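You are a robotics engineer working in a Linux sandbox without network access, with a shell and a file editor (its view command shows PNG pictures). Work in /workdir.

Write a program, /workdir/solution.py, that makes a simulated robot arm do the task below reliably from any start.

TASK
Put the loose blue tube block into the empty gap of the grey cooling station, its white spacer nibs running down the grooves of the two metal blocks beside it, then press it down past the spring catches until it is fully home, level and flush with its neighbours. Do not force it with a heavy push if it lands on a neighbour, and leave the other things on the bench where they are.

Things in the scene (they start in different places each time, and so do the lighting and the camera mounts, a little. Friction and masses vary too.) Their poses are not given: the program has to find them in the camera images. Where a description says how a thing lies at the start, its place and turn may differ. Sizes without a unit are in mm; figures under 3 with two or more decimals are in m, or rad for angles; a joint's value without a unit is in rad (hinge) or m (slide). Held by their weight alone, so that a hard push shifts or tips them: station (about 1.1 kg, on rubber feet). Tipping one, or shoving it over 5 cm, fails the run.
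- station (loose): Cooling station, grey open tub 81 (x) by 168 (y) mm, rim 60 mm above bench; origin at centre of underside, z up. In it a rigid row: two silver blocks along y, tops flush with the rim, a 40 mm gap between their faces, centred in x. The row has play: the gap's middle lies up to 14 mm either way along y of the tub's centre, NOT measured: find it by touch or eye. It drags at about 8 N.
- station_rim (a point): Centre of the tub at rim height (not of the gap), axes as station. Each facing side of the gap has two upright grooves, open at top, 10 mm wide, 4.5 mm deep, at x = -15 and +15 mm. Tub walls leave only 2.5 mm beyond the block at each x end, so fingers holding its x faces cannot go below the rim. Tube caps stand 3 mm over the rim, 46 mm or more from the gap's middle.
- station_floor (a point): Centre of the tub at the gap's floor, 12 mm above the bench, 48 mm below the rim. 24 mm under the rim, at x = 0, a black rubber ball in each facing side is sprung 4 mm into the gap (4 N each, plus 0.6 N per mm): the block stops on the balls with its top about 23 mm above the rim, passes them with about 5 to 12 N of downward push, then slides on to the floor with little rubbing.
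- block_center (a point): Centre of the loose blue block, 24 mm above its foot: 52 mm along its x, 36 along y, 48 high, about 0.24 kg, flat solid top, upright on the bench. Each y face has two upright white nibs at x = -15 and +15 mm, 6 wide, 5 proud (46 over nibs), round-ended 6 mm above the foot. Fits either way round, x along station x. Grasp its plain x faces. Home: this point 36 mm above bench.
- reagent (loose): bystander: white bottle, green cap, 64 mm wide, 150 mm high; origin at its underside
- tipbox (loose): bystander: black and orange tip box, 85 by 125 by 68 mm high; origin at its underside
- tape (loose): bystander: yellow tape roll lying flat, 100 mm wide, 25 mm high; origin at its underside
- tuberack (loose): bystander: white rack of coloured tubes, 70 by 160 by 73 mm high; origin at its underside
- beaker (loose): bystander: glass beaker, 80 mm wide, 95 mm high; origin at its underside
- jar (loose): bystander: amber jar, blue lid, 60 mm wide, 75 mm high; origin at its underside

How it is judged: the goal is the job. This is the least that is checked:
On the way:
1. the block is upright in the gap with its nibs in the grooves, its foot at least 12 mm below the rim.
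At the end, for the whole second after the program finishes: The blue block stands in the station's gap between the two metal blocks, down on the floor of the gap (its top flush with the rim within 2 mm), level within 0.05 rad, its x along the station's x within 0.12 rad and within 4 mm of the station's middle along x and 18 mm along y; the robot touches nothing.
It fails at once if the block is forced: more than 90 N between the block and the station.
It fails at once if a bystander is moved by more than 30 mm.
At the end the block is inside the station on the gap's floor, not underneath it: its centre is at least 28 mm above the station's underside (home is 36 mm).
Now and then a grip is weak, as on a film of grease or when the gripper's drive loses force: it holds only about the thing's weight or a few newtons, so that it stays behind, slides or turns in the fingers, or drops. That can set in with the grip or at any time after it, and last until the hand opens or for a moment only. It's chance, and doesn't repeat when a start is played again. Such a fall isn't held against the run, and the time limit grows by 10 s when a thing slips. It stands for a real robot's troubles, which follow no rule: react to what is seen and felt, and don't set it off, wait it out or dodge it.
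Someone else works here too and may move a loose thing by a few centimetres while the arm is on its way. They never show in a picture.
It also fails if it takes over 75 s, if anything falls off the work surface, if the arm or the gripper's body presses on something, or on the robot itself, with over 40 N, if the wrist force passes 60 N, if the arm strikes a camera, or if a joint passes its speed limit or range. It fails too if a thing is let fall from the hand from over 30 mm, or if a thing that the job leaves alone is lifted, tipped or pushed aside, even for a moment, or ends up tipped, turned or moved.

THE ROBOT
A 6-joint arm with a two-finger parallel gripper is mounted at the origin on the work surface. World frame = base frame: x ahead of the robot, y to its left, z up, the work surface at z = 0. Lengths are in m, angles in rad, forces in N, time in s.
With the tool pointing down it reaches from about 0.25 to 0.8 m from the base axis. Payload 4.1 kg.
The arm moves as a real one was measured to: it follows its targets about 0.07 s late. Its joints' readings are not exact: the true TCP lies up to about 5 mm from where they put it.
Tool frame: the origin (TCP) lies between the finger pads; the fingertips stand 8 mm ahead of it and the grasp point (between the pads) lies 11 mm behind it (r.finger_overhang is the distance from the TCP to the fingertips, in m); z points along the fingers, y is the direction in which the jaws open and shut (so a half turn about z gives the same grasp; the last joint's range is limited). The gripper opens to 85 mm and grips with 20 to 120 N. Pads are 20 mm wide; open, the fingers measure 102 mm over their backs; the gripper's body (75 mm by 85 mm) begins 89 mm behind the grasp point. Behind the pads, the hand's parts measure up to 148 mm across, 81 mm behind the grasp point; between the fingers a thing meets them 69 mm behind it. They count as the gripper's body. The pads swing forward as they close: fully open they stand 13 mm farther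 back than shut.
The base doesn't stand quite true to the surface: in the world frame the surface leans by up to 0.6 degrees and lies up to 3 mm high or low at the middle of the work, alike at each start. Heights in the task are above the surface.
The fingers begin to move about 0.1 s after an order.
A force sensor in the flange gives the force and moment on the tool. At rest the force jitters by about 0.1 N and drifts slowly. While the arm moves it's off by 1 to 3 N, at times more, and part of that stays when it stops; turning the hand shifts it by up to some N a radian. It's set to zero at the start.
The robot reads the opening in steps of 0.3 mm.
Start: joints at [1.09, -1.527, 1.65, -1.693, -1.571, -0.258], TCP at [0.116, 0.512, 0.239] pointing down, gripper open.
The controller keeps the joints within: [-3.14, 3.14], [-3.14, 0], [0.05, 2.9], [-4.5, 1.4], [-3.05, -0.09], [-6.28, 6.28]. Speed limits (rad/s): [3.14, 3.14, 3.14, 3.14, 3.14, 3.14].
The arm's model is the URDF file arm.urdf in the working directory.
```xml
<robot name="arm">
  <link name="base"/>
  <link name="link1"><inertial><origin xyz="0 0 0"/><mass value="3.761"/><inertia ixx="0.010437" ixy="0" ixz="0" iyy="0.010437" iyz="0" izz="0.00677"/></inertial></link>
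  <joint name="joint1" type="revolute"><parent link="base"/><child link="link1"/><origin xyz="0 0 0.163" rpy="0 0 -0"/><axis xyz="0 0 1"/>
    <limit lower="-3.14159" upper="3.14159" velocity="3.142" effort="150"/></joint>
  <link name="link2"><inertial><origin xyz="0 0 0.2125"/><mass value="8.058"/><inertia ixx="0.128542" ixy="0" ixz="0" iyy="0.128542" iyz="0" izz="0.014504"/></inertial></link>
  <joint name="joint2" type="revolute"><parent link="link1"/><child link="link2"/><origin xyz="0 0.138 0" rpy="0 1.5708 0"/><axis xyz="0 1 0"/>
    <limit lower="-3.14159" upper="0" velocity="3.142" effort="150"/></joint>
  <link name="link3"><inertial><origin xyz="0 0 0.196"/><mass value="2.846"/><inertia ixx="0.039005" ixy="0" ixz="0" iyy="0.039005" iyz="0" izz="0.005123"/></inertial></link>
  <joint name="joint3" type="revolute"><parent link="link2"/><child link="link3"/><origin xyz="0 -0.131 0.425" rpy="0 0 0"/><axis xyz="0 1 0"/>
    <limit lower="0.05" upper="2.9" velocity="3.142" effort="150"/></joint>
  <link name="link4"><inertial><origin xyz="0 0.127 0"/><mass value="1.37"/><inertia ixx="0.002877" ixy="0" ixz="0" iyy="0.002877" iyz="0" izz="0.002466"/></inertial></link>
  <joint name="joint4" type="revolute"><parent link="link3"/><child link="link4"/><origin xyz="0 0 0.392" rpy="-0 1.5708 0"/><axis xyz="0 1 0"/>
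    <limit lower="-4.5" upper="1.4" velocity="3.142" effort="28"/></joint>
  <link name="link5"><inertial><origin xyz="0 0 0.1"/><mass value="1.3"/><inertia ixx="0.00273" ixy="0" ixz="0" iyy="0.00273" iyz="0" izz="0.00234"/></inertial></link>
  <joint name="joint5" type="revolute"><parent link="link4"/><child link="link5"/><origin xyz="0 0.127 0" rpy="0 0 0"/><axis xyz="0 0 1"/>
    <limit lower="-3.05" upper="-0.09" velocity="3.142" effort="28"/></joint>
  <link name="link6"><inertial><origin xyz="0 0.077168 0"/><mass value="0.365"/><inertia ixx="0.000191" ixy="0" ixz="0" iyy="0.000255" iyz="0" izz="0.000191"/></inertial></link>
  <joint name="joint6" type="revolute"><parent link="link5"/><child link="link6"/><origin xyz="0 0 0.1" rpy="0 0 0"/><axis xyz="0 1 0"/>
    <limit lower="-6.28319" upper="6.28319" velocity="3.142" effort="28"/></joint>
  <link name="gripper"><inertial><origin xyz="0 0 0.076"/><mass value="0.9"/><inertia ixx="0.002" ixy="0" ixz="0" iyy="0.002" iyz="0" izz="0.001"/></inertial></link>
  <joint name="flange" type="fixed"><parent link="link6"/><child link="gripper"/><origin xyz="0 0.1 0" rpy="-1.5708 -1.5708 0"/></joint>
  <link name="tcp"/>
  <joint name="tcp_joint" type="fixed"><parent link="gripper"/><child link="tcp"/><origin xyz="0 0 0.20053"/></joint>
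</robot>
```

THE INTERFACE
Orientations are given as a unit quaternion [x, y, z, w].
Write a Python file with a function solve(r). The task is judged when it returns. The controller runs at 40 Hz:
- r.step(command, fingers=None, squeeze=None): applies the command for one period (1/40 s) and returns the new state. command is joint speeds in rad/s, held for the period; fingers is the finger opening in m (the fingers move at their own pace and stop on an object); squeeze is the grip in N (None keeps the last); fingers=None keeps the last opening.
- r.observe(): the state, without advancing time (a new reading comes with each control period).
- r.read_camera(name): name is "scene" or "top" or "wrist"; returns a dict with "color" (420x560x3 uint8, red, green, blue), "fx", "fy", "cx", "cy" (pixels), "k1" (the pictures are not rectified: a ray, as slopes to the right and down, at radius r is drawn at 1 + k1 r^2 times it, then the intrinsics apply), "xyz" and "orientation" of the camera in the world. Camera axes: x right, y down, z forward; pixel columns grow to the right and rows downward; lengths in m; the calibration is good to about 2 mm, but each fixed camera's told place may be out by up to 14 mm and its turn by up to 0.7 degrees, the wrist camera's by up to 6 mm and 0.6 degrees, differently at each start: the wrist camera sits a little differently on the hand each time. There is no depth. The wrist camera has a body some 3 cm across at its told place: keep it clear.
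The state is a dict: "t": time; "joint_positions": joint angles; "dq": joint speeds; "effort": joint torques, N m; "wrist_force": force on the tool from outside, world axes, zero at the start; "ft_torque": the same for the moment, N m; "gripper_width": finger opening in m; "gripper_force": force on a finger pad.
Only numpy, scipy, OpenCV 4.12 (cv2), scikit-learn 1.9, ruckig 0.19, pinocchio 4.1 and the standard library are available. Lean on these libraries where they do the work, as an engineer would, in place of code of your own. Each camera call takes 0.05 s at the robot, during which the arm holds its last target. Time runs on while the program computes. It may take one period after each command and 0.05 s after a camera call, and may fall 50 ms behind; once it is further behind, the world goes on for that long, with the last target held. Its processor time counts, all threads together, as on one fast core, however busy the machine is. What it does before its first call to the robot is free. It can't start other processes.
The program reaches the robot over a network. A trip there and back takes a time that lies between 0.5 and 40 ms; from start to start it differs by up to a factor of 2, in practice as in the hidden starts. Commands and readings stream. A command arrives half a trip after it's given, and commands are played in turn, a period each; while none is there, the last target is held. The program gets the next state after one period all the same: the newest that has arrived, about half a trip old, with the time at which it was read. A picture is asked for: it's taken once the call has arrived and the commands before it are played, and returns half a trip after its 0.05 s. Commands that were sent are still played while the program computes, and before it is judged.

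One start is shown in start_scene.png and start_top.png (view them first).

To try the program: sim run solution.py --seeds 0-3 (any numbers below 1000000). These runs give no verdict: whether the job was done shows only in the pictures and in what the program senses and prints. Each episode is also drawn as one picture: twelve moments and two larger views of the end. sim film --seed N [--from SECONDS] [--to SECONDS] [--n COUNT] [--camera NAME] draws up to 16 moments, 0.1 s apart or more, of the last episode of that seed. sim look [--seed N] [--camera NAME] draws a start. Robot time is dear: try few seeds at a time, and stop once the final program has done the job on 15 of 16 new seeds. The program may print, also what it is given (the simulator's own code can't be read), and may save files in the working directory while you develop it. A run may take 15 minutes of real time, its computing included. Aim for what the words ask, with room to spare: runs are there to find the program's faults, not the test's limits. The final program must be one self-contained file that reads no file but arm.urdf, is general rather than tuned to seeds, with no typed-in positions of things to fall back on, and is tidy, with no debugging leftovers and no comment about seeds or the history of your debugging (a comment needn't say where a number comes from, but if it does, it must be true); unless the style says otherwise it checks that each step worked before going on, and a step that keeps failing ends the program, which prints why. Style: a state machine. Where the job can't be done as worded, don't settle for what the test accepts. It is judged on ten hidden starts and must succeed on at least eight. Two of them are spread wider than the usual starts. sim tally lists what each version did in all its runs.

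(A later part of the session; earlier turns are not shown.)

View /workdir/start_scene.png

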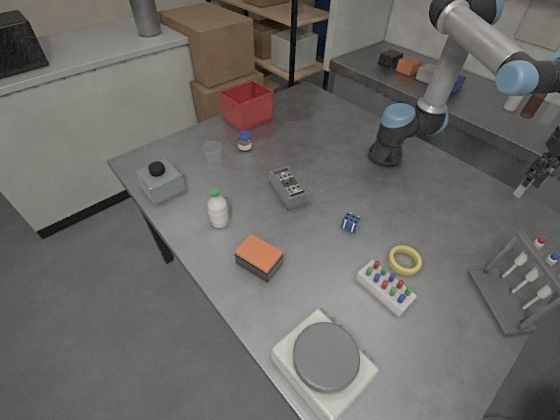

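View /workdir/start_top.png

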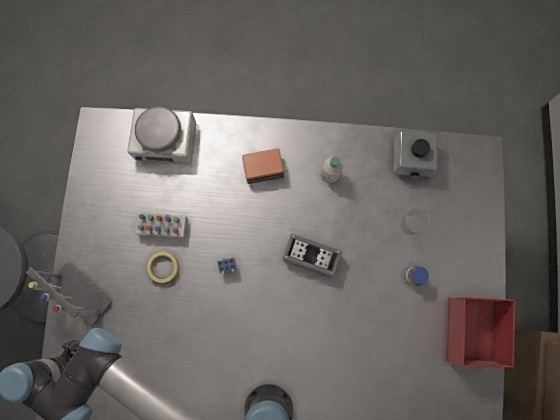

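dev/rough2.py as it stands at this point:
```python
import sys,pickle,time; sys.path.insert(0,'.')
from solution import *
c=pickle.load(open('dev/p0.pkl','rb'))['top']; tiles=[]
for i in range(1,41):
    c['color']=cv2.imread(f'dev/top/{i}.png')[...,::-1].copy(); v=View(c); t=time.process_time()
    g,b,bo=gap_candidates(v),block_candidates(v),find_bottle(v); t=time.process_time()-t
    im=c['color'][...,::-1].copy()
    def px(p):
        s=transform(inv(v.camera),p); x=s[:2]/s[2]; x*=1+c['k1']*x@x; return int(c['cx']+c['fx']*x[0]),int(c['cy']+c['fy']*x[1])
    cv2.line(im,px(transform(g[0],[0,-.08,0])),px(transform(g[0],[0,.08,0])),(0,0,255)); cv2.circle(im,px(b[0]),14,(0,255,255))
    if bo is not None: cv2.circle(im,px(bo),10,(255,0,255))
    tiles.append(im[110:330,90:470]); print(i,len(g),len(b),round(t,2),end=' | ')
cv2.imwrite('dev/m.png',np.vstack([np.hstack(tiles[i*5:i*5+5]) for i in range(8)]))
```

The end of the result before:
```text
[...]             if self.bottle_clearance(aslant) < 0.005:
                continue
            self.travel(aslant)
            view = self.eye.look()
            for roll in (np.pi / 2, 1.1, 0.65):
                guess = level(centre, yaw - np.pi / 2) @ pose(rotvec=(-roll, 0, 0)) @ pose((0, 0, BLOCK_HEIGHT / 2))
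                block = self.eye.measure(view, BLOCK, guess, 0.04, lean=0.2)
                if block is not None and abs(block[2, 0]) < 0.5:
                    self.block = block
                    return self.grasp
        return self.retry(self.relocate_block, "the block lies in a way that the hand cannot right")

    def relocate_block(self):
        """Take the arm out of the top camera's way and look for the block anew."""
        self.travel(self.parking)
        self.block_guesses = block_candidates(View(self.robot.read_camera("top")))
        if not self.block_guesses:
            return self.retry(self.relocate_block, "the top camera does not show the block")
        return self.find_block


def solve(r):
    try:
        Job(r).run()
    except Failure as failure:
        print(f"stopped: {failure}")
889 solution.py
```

```bash
cd /workdir; sed -n '1,215p' solution.py; md5sum solution.py
```

```bash
cd /workdir; sim run solution.py --seeds 1000-1003 | tee dev/f1.txt | grep -vE ' s  [a-z_]+$'
```

```text
"""Put the blue tube block into the gap of the cooling station and press it home.

The top camera gives rough places. The wrist camera then measures the dark wells on top of the
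block and of the two silver blocks, after calibrating its own mount on the latter. Every move that
can end in contact is guarded by the wrist force. The job is a state machine: see Job.

Poses are 4x4 matrices; lengths are in m. The pose of the block is the centre of its top, the
pose of the gap is its middle at rim height.
"""
from collections import Counter
from dataclasses import dataclass
from itertools import combinations, product

import cv2
import numpy as np
import pinocchio as pin
import ruckig
from scipy.optimize import least_squares
from scipy.spatial.transform import Rotation

DT = 1 / 40

# The things
RIM_HEIGHT = 0.060
BLOCK_LENGTH = 0.052
BLOCK_WIDTH = 0.036
BLOCK_HEIGHT = 0.048
BOTTLE_HEIGHT = 0.150
BOTTLE_RADIUS = 0.032
WELL_RADIUS = 0.0052

# The hand
OPENING = 0.064             # around the block, and no wider: things may stand close by
SQUEEZE = 60.0
PAD_SETBACK = 0.004         # how far the pads stand back from shut when they hold the block
GRIP_DEPTH = 0.017          # fingertips below the block's top
PAD_WIDTH = 0.020
SIDE_LEAN = 0.7             # of the hand, to see and take a block that lies on its side
HAND_HALF_SIZE = np.array([0.020, 0.074])   # of the finger links, along the tool's x and y

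# Heights of the TCP and of the block's foot
TRAVEL_HEIGHT = 0.185       # the fingers clear the tallest bystander
CARRY_CLEARANCE = 0.018     # foot over the rim while carrying
HOVER_CLEARANCE = 0.005     # foot over the rim where the guarded descent begins

# Forces
TOUCH_FORCE = 8.0
CATCH_FORCE = 20.0
HOME_FORCE = 26.0


class Failure(Exception):
    """The job cannot go on."""


# ---------------------------------------------------------------- geometry

def pose(position=(0, 0, 0), rotvec=(0, 0, 0)):
    matrix = np.eye(4)
    matrix[:3, :3] = pin.exp3(np.array(rotvec, float))
    matrix[:3, 3] = position
    return matrix


def level(position, yaw=0.0):
    return pose(position, (0, 0, yaw))


def pointing_down(position, yaw):
    return level(position, yaw) @ pose(rotvec=(np.pi, 0, 0))


def raised(frame, height):
    return pose((0, 0, height)) @ frame


def at_height(frame, z):
    return raised(frame, z - frame[2, 3])


def inv(frame):
    return np.linalg.inv(frame)


def transform(frame, points):
    return np.asarray(points) @ frame[:3, :3].T + frame[:3, 3]


def yaw_of(frame):
    return np.arctan2(frame[1, 0], frame[0, 0])


def tilt_of(frame):
    return np.arccos(min(1.0, abs(frame[2, 2])))


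def levelled(frame):
    return level(frame[:3, 3], yaw_of(frame))


def wrap(angle, period=2 * np.pi):
    return (angle + period / 2) % period - period / 2


def facing(frame, yaw):
    """Of a frame and its half turn about z, the one whose x axis is nearer to yaw."""
    turned = abs(wrap(yaw_of(frame) - yaw)) > np.pi / 2
    return frame @ level((0, 0, 0), np.pi) if turned else frame


# ---------------------------------------------------------------- arm

class Arm:
    """Straight-line and force-guarded moves of the TCP, and the fingers."""

    MAX_JOINT_SPEED = 2.6

    def __init__(self, robot):
        self.robot = robot
        self.model = pin.buildModelFromUrdf("arm.urdf")
        self.data = self.model.createData()
        self.tcp = self.model.getFrameId("tcp")
        self.state = robot.observe()
        self.q = np.array(self.state["joint_positions"])

    def forward(self, q):
        pin.framesForwardKinematics(self.model, self.data, np.asarray(q))
        return self.data.oMf[self.tcp].homogeneous.copy()

    def inverse(self, goal):
        q = self.q.copy()
        for _ in range(20):
            now = self.forward(q)
            error = np.r_[goal[:3, 3] - now[:3, 3], pin.log3(goal[:3, :3] @ now[:3, :3].T)]
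            if np.linalg.norm(error) < 1e-7:
                if np.all((self.model.lowerPositionLimit < q) & (q < self.model.upperPositionLimit)):
                    return q
                break
            jacobian = pin.computeFrameJacobian(self.model, self.data, q, self.tcp, pin.LOCAL_WORLD_ALIGNED)
            q += np.linalg.solve(jacobian, error)
        raise Failure(f"the arm cannot reach {goal[:3, 3].round(3)}")

    @property
    def target(self):
        return self.forward(self.q)

    @property
    def measured(self):
        return self.forward(self.state["joint_positions"])

    @property
    def width(self):
        return self.state["gripper_width"]

    def step(self, goal=None, **hand):
        speed = np.zeros(6) if goal is None else (self.inverse(goal) - self.q) / DT
        speed /= max(1.0, np.abs(speed).max() / self.MAX_JOINT_SPEED)
        self.state = self.robot.step(speed, **hand)
        self.q = self.q + speed * DT

    def settle(self, seconds=0.25):
        """Hold still; returns the force at rest."""
        forces = []
        for _ in range(round(seconds / DT)):
            self.step()
            forces.append(self.state["wrist_force"])
        return np.mean(forces[-4:], axis=0)

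    def set_fingers(self, opening, squeeze=None):
        """Order an opening and wait until the fingers stand still."""
        self.step(fingers=opening, squeeze=squeeze)
        widths = []
        while len(widths) < 12 or (np.ptp(widths[-6:]) > 0.0004 and len(widths) < 100):
            self.step()
            widths.append(self.width)

    def move(self, goal, speed=0.45, turn_speed=1.8, while_=lambda: True):
        """Go straight to goal. If while_() turns false, brake and return False."""
        start = self.target
        shift = goal[:3, 3] - start[:3, 3]
        turn = wrap(yaw_of(goal) - yaw_of(start))
        if abs(self.q[5] - turn) > 5.0:     # the other way round, to spare the last joint
            turn -= 2 * np.pi * np.sign(turn)
        lean = pin.log3((level((0, 0, 0), turn) @ start)[:3, :3].T @ goal[:3, :3])
        rate = 1 / max(np.linalg.norm(shift) / speed, abs(turn) / turn_speed, np.linalg.norm(lean), 0.02)

        planner, now, ahead = ruckig.Ruckig(1, DT), ruckig.InputParameter(1), ruckig.OutputParameter(1)
        now.current_position, now.target_position = [0.0], [1.0]
        now.max_velocity, now.max_acceleration, now.max_jerk = [rate], [3 * rate], [18 * rate]
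        going, result = True, ruckig.Result.Working
        while result == ruckig.Result.Working:
            result = planner.update(now, ahead)
            ahead.pass_to_input(now)
            share = ahead.new_position[0]
            frame = level((0, 0, 0), share * turn) @ start @ pose(rotvec=share * lean)
            frame[:3, 3] = start[:3, 3] + share * shift
            self.step(frame)
            if going and not while_():
                going, now.control_interface = False, ruckig.ControlInterface.Velocity
        while np.abs(self.target - frame).max() > 1e-5:     # the joint speed limit may have held it back
            self.step(frame)
        return going

    def push(self, goal, speed, limit, zero, yielding=False):
        """Creep straight to a goal's position, slowing as the resistance nears limit. Returns False if held up.

        zero is the force read when touching nothing. If yielding, give way to sideways forces.
        """
        frame = self.target
        start = frame[:3, 3].copy()
        length = np.linalg.norm(goal[:3, 3] - start)
        direction = (goal[:3, 3] - start) / max(length, 1e-9)
        gone, rate, held, aside = 0.0, 0.0, 0, np.zeros(3)
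        while gone < length and held < 4:
            force = self.state["wrist_force"] - zero
317758c44a3e9bf42203584dffce0ffe  solution.py
```

```text
seed 1000: ran (44.98 s, 0.06 s of it while the program computed)
  peaks (forces smoothed over 0.04 s; joint_speed as a share of its limit): {'wrist_N': 23.92, 'joint_speed': 0.61}; upsets: ['block was moved 30 mm at 1.3 s']
  printed:
     17.8 s  the block slipped on the way up
     43.6 s  done: the block's top is -1.0 mm from flush
seed 1001: ran (36.46 s, 0.05 s of it while the program computed)
  peaks (forces smoothed over 0.04 s; joint_speed as a share of its limit): {'wrist_N': 26.22, 'joint_speed': 0.61}; upsets: ['block was moved 31 mm at 9.7 s']
  printed:
     10.8 s  the wrist camera does not see the block
     35.1 s  done: the block's top is -0.7 mm from flush
seed 1002: ran (35.07 s, 0.06 s of it while the program computed)
  peaks (forces smoothed over 0.04 s; joint_speed as a share of its limit): {'wrist_N': 24.27, 'joint_speed': 0.62}
  printed:
     33.7 s  done: the block's top is -0.0 mm from flush
seed 1003: ran (33.34 s, 0.06 s of it while the program computed)
  peaks (forces smoothed over 0.04 s; joint_speed as a share of its limit): {'wrist_N': 24.84, 'joint_speed': 0.62}; upsets: ['block was moved 34 mm at 1.6 s']
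  printed:
     32.0 s  done: the block's top is -0.5 mm from flush
seed 1000 drawn, picture: /workdir/pics/film_21_1000.png
seed 1001 drawn, picture: /workdir/pics/film_21_1001.png
seed 1002 drawn, picture: /workdir/pics/film_21_1002.png
seed 1003 drawn, picture: /workdir/pics/film_21_1003.png
4 run
```

```bash
cd /workdir; sed -n 1,45p dev/f1.txt | grep -E ' s  |seed' | head -40; sim film --seed 1001 --from 9.4 --to 13.2 --n 8 --camera wrist; sim film --seed 1000 --from 15.4 --to 17.8 --n 12 --camera wrist; sim look --seed 1001 --camera top
```

```text
seed 1000: ran (44.98 s, 0.06 s of it while the program computed)
      0.0 s  locate
      0.2 s  survey
      8.1 s  find_block
     10.9 s  grasp
     15.7 s  lift
     17.8 s  the block slipped on the way up
     17.8 s  let_go
     18.8 s  find_block
     20.8 s  grasp
     25.2 s  lift
     27.3 s  carry
     30.0 s  align
     30.9 s  insert
     34.9 s  release
     36.4 s  press
     42.5 s  verify
     43.6 s  done: the block's top is -1.0 mm from flush
seed 1001: ran (36.46 s, 0.05 s of it while the program computed)
      0.0 s  locate
      0.2 s  survey
      7.9 s  find_block
     10.8 s  the wrist camera does not see the block
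     10.8 s  find_block
     12.4 s  grasp
     17.6 s  lift
     19.7 s  carry
     21.8 s  align
     22.8 s  insert
     26.7 s  release
     28.2 s  press
     34.0 s  verify
     35.1 s  done: the block's top is -0.7 mm from flush
seed 1002: ran (35.07 s, 0.06 s of it while the program computed)
      0.0 s  locate
      0.2 s  survey
      8.2 s  find_block
     10.7 s  grasp
     15.8 s  lift
picture: /workdir/pics/part_0_1001.png
picture: /workdir/pics/part_1_1000.png
picture: /workdir/pics/look_50.png
```

View /workdir/pics/part_0_1001.png

View /workdir/pics/part_1_1000.png

View /workdir/pics/look_50.png

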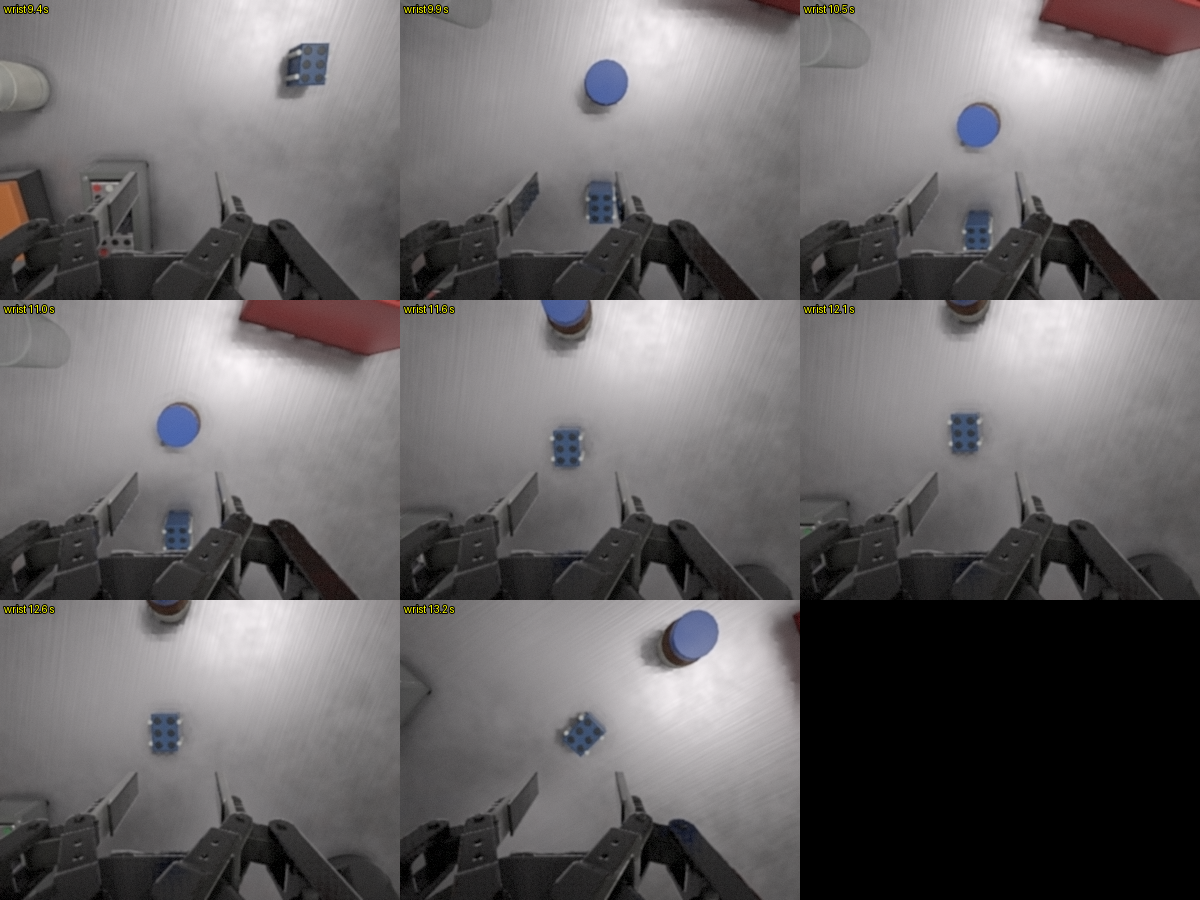

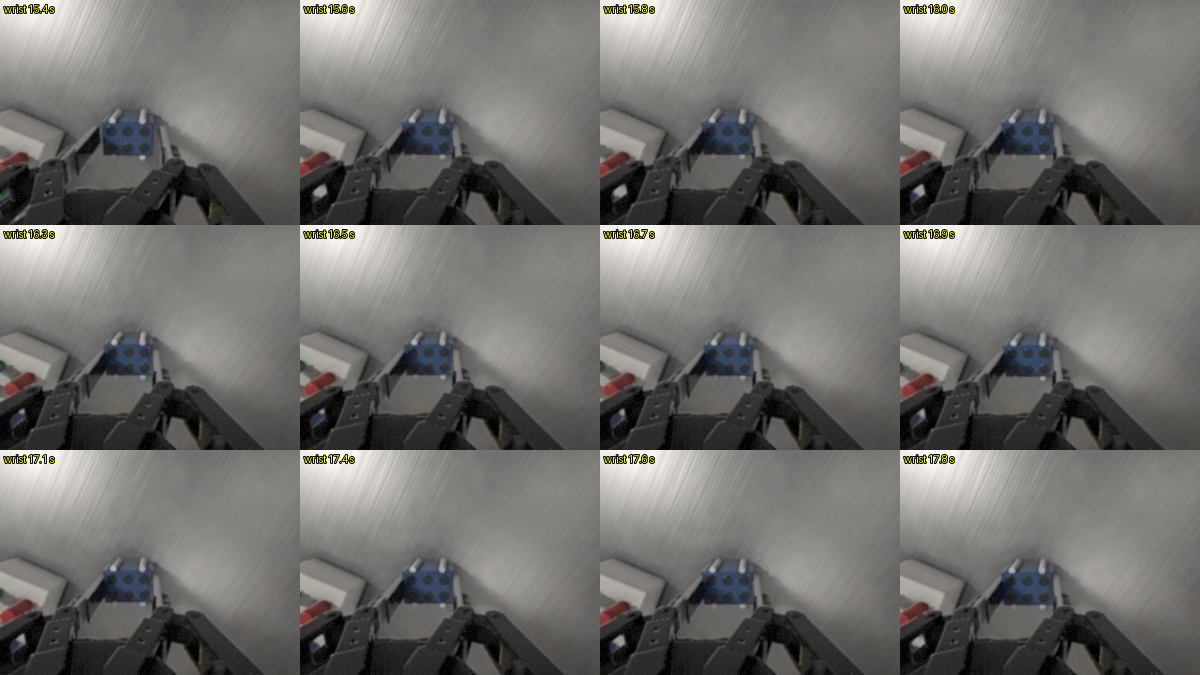

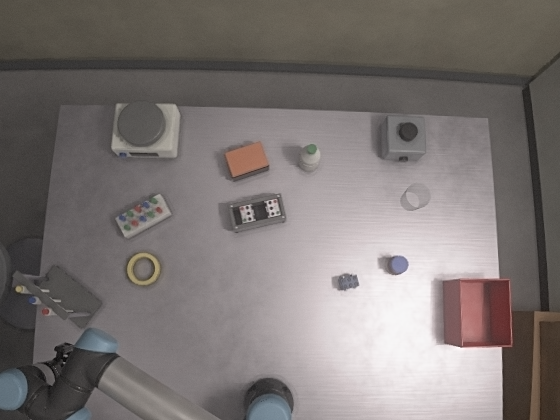

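```bash
cd /workdir; cp pics/look_50.png dev/top/41.png; for s in $(seq 42 130); do p=$(sim look --seed $s --camera top | awk '{print $2}'); mv $p dev/top/$s.png; done
cat > dev/rough3.py <<'E'
import sys,pickle; sys.path.insert(0,'.')
from solution import *
c=pickle.load(open('dev/p0.pkl','rb'))['top']; tiles=[]; 
for i in range(1,131):
    c['color']=cv2.imread(f'dev/top/{i}.png')[...,::-1].copy(); v=View(c)
    g,b=gap_candidates(v),block_candidates(v)
    crop=lambda T,h: cv2.resize(v.rectify(T,h,.002).astype('u1')[...,::-1],(64,64))
    t=np.hstack([crop(g[0],.09)]+[crop(level(b[k]),.05) if k<len(b) else np.zeros((64,64,3),'u1') for k in (0,1)]).copy()
    tiles.append(cv2.putText(t,str(i),(0,10),0,.35,(0,0,255)))
cv2.imwrite('dev/m.png',np.vstack([np.hstack(tiles[i*10:i*10+10]) for i in range(13)]))
E
python3 dev/rough3.py
```

View /workdir/dev/m.png

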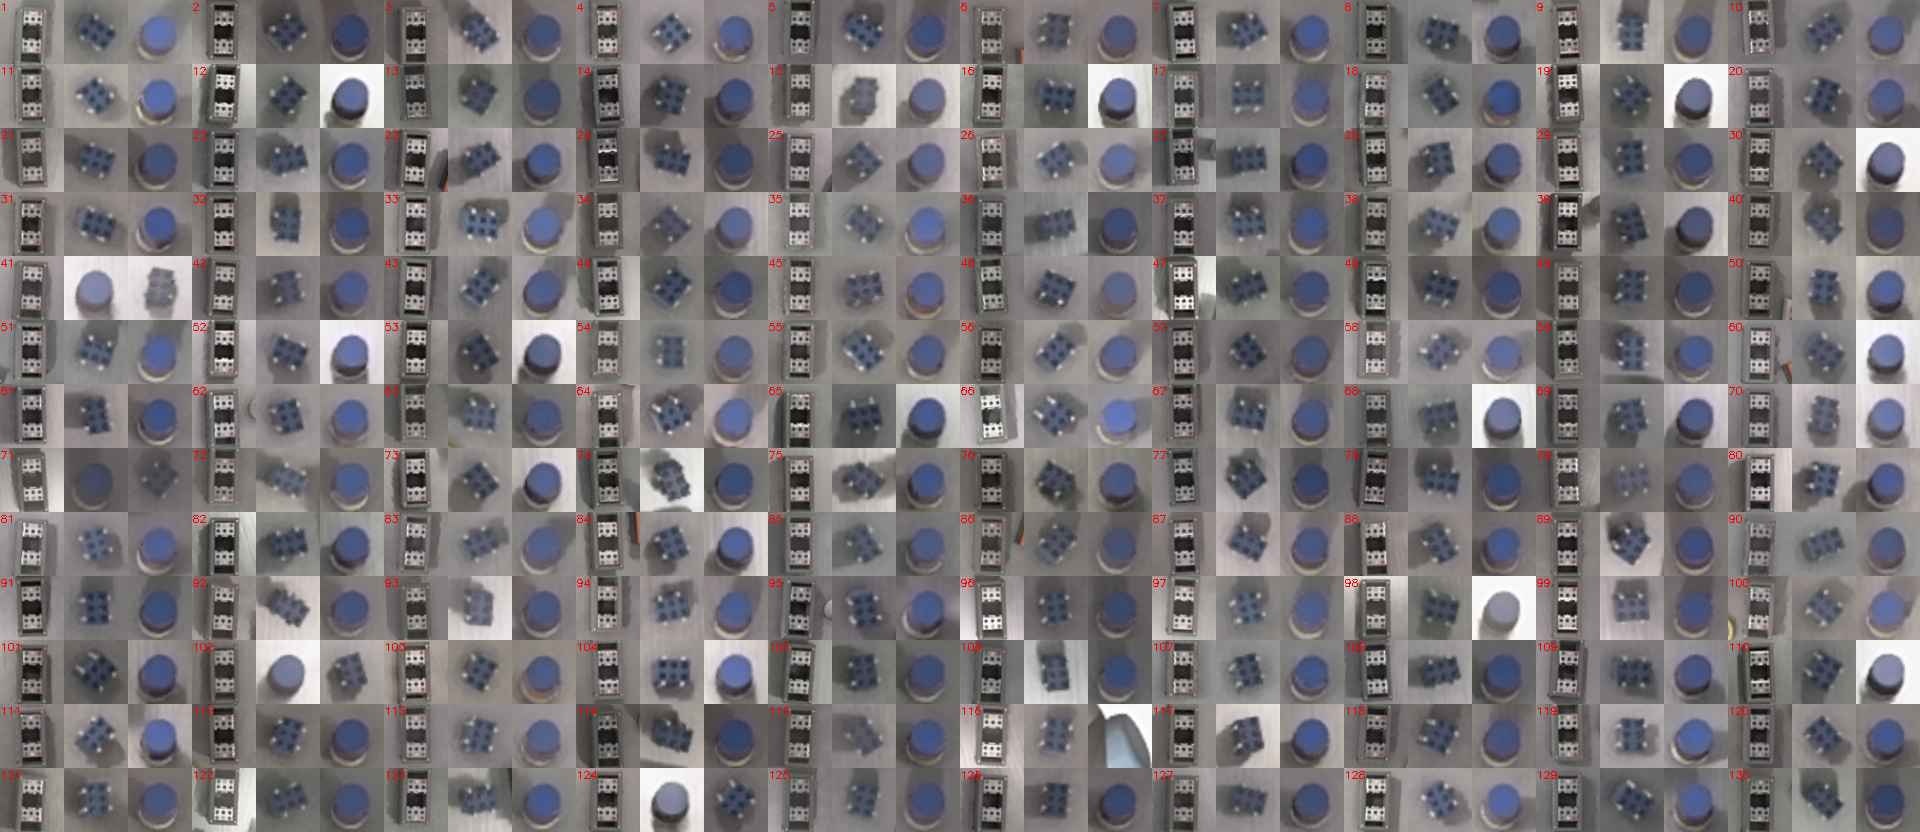

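```bash
cd /workdir; for r in 1004-1007 1008-1011 1012-1015; do sim run solution.py --seeds $r | tee -a dev/f2.txt | grep -vE ' s  [a-z_]+$|drawn|printed'; done; sim tally; md5sum solution.py
python3 -c "
import cv2,glob,numpy as np
t=[cv2.putText(cv2.imread(sorted(glob.glob(f'pics/film_*_{s}.png'))[-1])[690:1030,130:400].copy(),str(s),(3,18),0,.6,(0,0,255),2) for s in range(1000,1016)]
cv2.imwrite('dev/m.png',np.vstack([np.hstack(t[:8]),np.hstack(t[8:])]))"
```

View /workdir/dev/m.png

```text
seed 1004: ran (34.42 s, 0.07 s of it while the program computed)
  peaks (forces smoothed over 0.04 s; joint_speed as a share of its limit): {'wrist_N': 24.84, 'joint_speed': 0.62}; upsets: ['block was moved 32 mm at 8.9 s']
     33.1 s  done: the block's top is -0.4 mm from flush
seed 1005: ran (34.48 s, 0.07 s of it while the program computed)
  peaks (forces smoothed over 0.04 s; joint_speed as a share of its limit): {'wrist_N': 24.4, 'joint_speed': 0.61}
     33.1 s  done: the block's top is +0.3 mm from flush
seed 1006: ran (34.4 s, 0.07 s of it while the program computed)
  peaks (forces smoothed over 0.04 s; joint_speed as a share of its limit): {'wrist_N': 24.3, 'joint_speed': 0.62}; upsets: ['block was moved 27 mm at 9.6 s']
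     33.0 s  done: the block's top is -0.1 mm from flush
seed 1007: ran (42.9 s, 0.06 s of it while the program computed)
  peaks (forces smoothed over 0.04 s; joint_speed as a share of its limit): {'wrist_N': 25.16, 'joint_speed': 0.61}; upsets: ['block was moved 19 mm at 9.7 s']
     34.6 s  the block is not home
     41.5 s  done: the block's top is -0.6 mm from flush
4 run
seed 1008: ran (36.41 s, 0.05 s of it while the program computed)
  peaks (forces smoothed over 0.04 s; joint_speed as a share of its limit): {'wrist_N': 24.07, 'joint_speed': 0.63}; upsets: ['block was moved 19 mm at 1.0 s']
     35.1 s  done: the block's top is -0.4 mm from flush
seed 1009: ran (33.56 s)
  peaks (forces smoothed over 0.04 s; joint_speed as a share of its limit): {'wrist_N': 24.69, 'joint_speed': 0.61}; upsets: ['block was moved 32 mm at 9.1 s']
     32.2 s  done: the block's top is -0.4 mm from flush
seed 1010: ran (34.93 s)
  peaks (forces smoothed over 0.04 s; joint_speed as a share of its limit): {'wrist_N': 24.77, 'joint_speed': 0.61}
     33.6 s  done: the block's top is -0.2 mm from flush
seed 1011: ran (34.66 s)
  peaks (forces smoothed over 0.04 s; joint_speed as a share of its limit): {'wrist_N': 24.97, 'joint_speed': 0.62}; upsets: ['block was moved 32 mm at 9.6 s']
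     33.3 s  done: the block's top is -0.2 mm from flush
4 run
seed 1012: ran (35.21 s, 0.05 s of it while the program computed)
  peaks (forces smoothed over 0.04 s; joint_speed as a share of its limit): {'wrist_N': 24.91, 'joint_speed': 0.61}
     33.9 s  done: the block's top is -0.4 mm from flush
seed 1013: ran (35.33 s, 0.05 s of it while the program computed)
  peaks (forces smoothed over 0.04 s; joint_speed as a share of its limit): {'wrist_N': 23.97, 'joint_speed': 0.6}; upsets: ['block was moved 30 mm at 9.6 s']
     34.0 s  done: the block's top is -0.3 mm from flush
seed 1014: ran (34.91 s, 0.05 s of it while the program computed)
  peaks (forces smoothed over 0.04 s; joint_speed as a share of its limit): {'wrist_N': 24.02, 'joint_speed': 0.61}
     33.6 s  done: the block's top is -0.2 mm from flush
seed 1015: ran (35.96 s, 0.05 s of it while the program computed)
  peaks (forces smoothed over 0.04 s; joint_speed as a share of its limit): {'wrist_N': 24.56, 'joint_speed': 0.61}; upsets: ['block was moved 29 mm at 10.0 s']
     34.6 s  done: the block's top is -0.7 mm from flush
4 run
versions 1-2: 2 runs
version 3, dev/recorded.py: 1 runs, on seeds 1; peak wrist force 18 N, highest fall 0 mm, largest shift of a thing to be left alone 0 mm
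version 4, dev/recorded.py: 1 runs, on seeds 1; peak wrist force 27 N, highest fall 0 mm, largest shift of a thing to be left alone 0 mm
version 5, dev/recorded.py: 4 runs, on seeds 2-5; peak wrist force 26 N, highest fall 0 mm, largest shift of a thing to be left alone 0 mm
version 6, dev/recorded.py: 2 runs, on seeds 6,39; peak wrist force 24 N, highest fall 0 mm, largest shift of a thing to be left alone 0 mm
version 7, dev/inject.py: 1 runs, on seeds 15; peak wrist force 25 N, highest fall 0 mm, largest shift of a thing to be left alone 0 mm
version 8, dev/inject.py: 1 runs, on seeds 9; peak wrist force 25 N, highest fall 55 mm, largest shift of a thing to be left alone 0 mm
version 9, dev/inject.py: 1 runs, on seeds 13; peak wrist force 19 N, highest fall 9 mm, largest shift of a thing to be left alone 0 mm
version 10, dev/inject.py: 1 runs, on seeds 14; peak wrist force 14 N, highest fall 16 mm, largest shift of a thing to be left alone 0 mm
version 11, dev/inject.py: 1 runs, on seeds 13; peak wrist force 24 N, highest fall 6 mm, largest shift of a thing to be left alone 0 mm
version 12, dev/inject.py: 1 runs, on seeds 14; peak wrist force 64 N, highest fall 13 mm, largest shift of a thing to be left alone 0 mm
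version 13, dev/inject.py: 1 runs, on seeds 14; peak wrist force 26 N, highest fall 12 mm, largest shift of a thing to be left alone 0 mm
version 14, solution.py as it stands: 16 runs, on seeds 1000-1015; peak wrist force 26 N, highest fall 0 mm, largest shift of a thing to be left alone 0 mm
317758c44a3e9bf42203584dffce0ffe  solution.py
```

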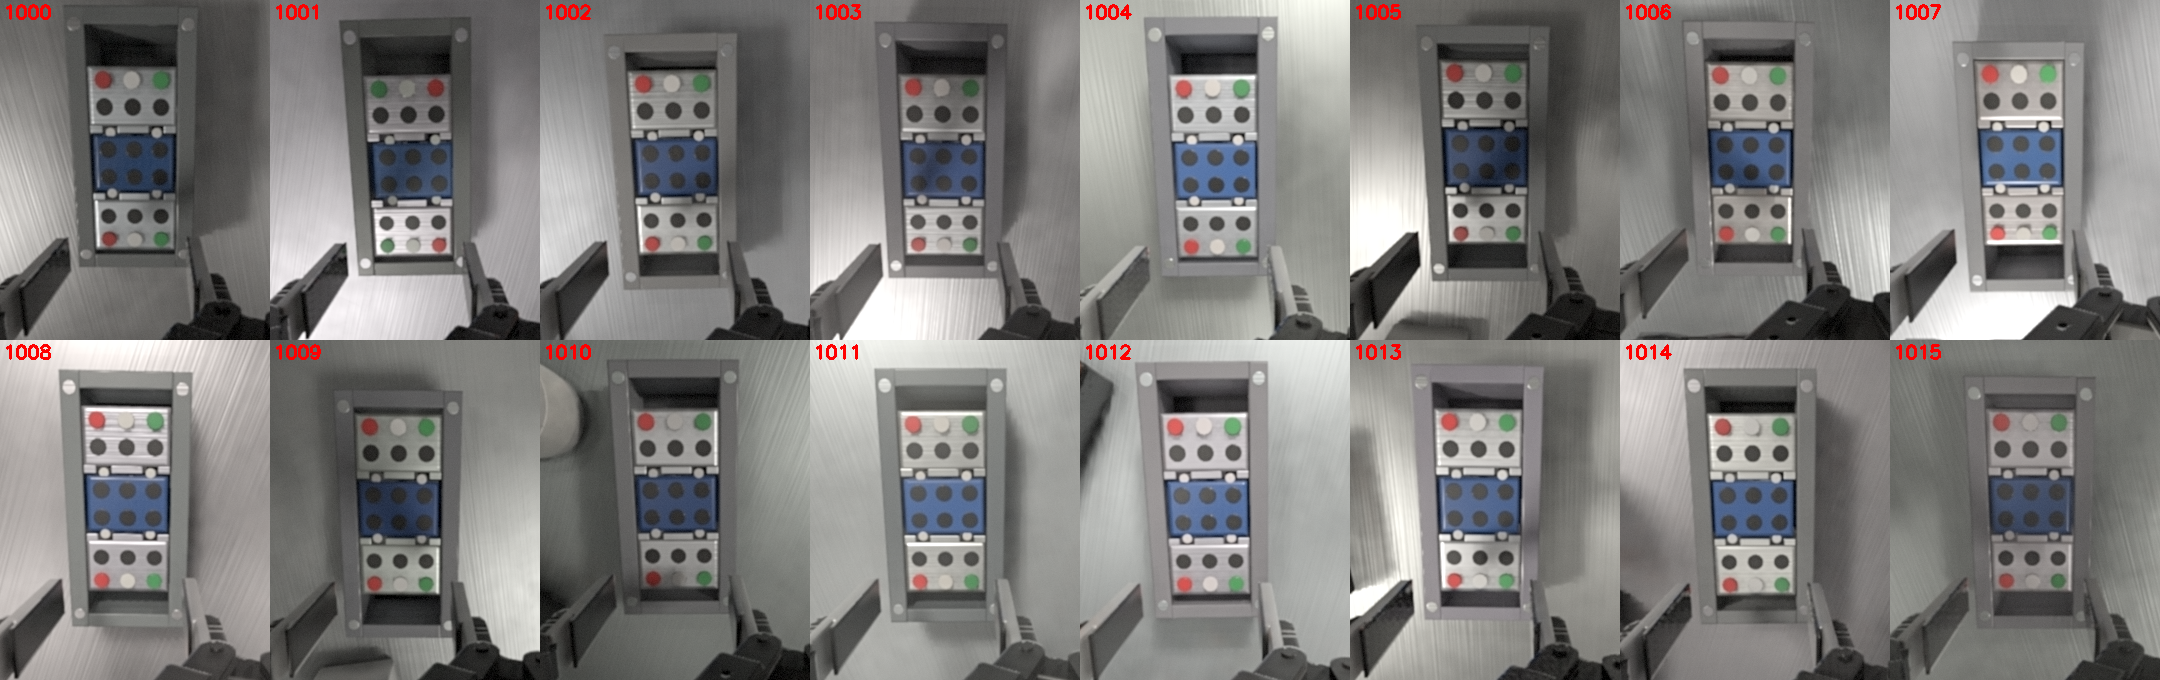

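```bash
cd /workdir; grep -A22 "seed 1007: ran" dev/f2.txt | grep ' s  ' | tail -8; sim film --seed 1007 --from 33.0 --to 41.5 --n 6 --camera wrist; python3 -c "
import cv2,glob; f=sorted(glob.glob('pics/part_*_1007.png'))[-1]; cv2.imwrite('dev/m.png',cv2.resize(cv2.imread(f),None,fx=1.5,fy=1.5))"
```

View /workdir/dev/m.png

```text
     22.3 s  insert
     26.1 s  release
     27.6 s  press
     33.5 s  verify
     34.6 s  the block is not home
     34.6 s  press
     40.4 s  verify
     41.5 s  done: the block's top is -0.6 mm from flush
picture: /workdir/pics/part_2_1007.png
```

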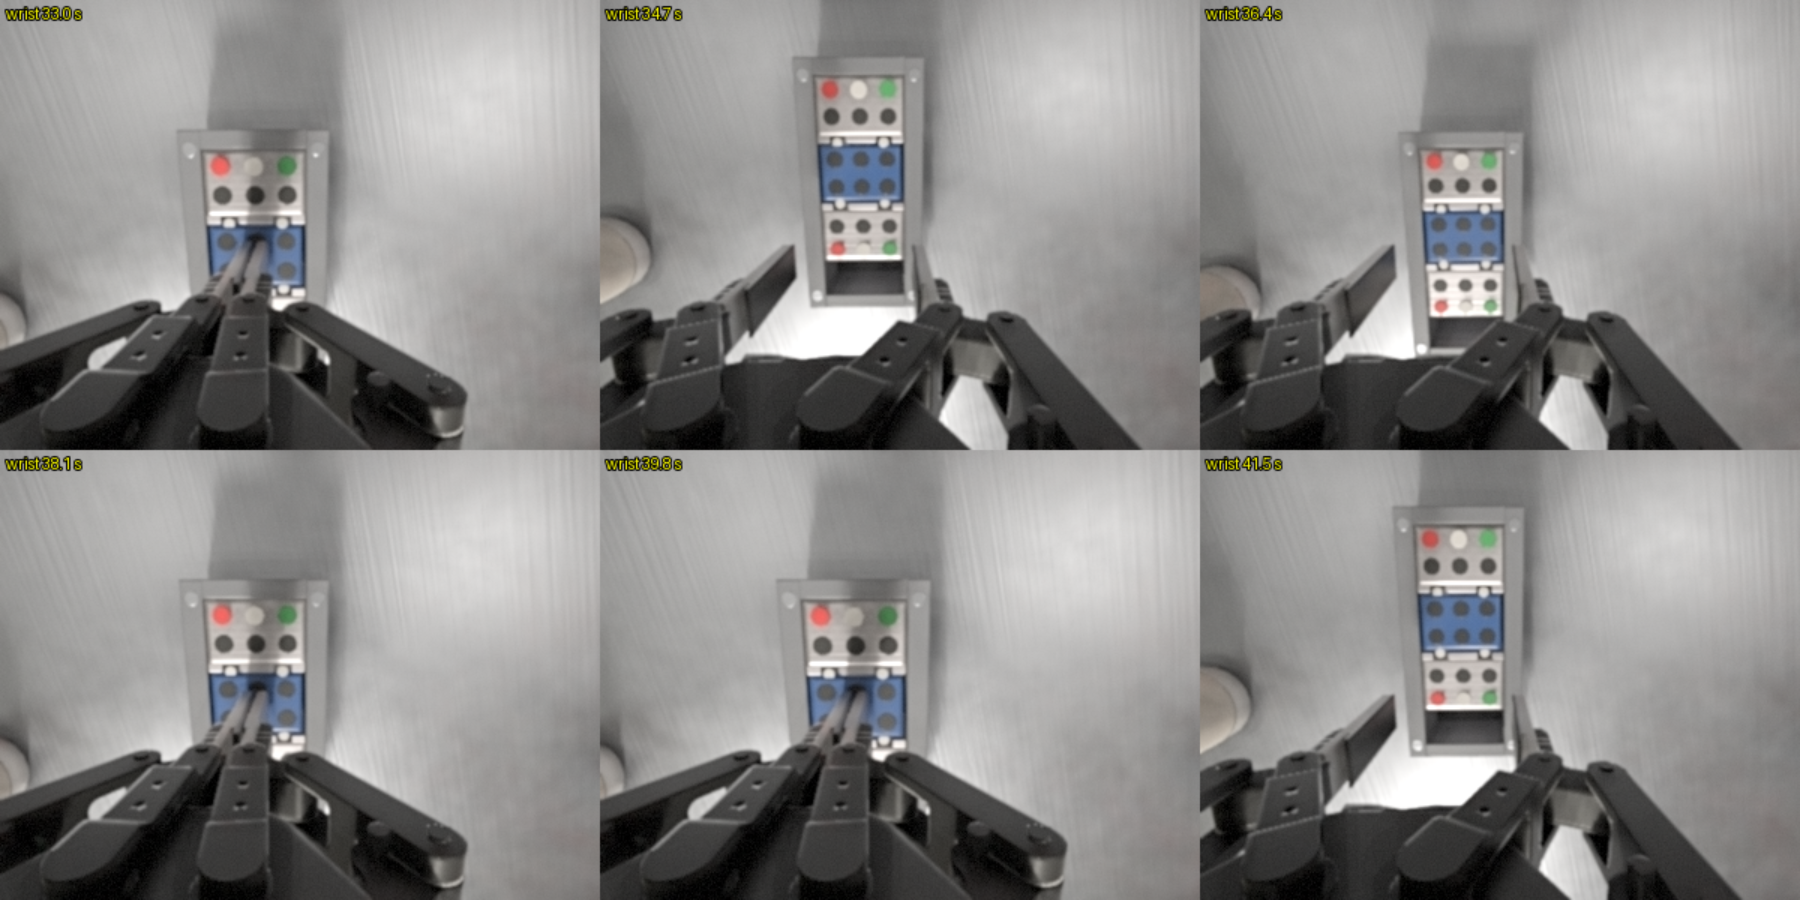

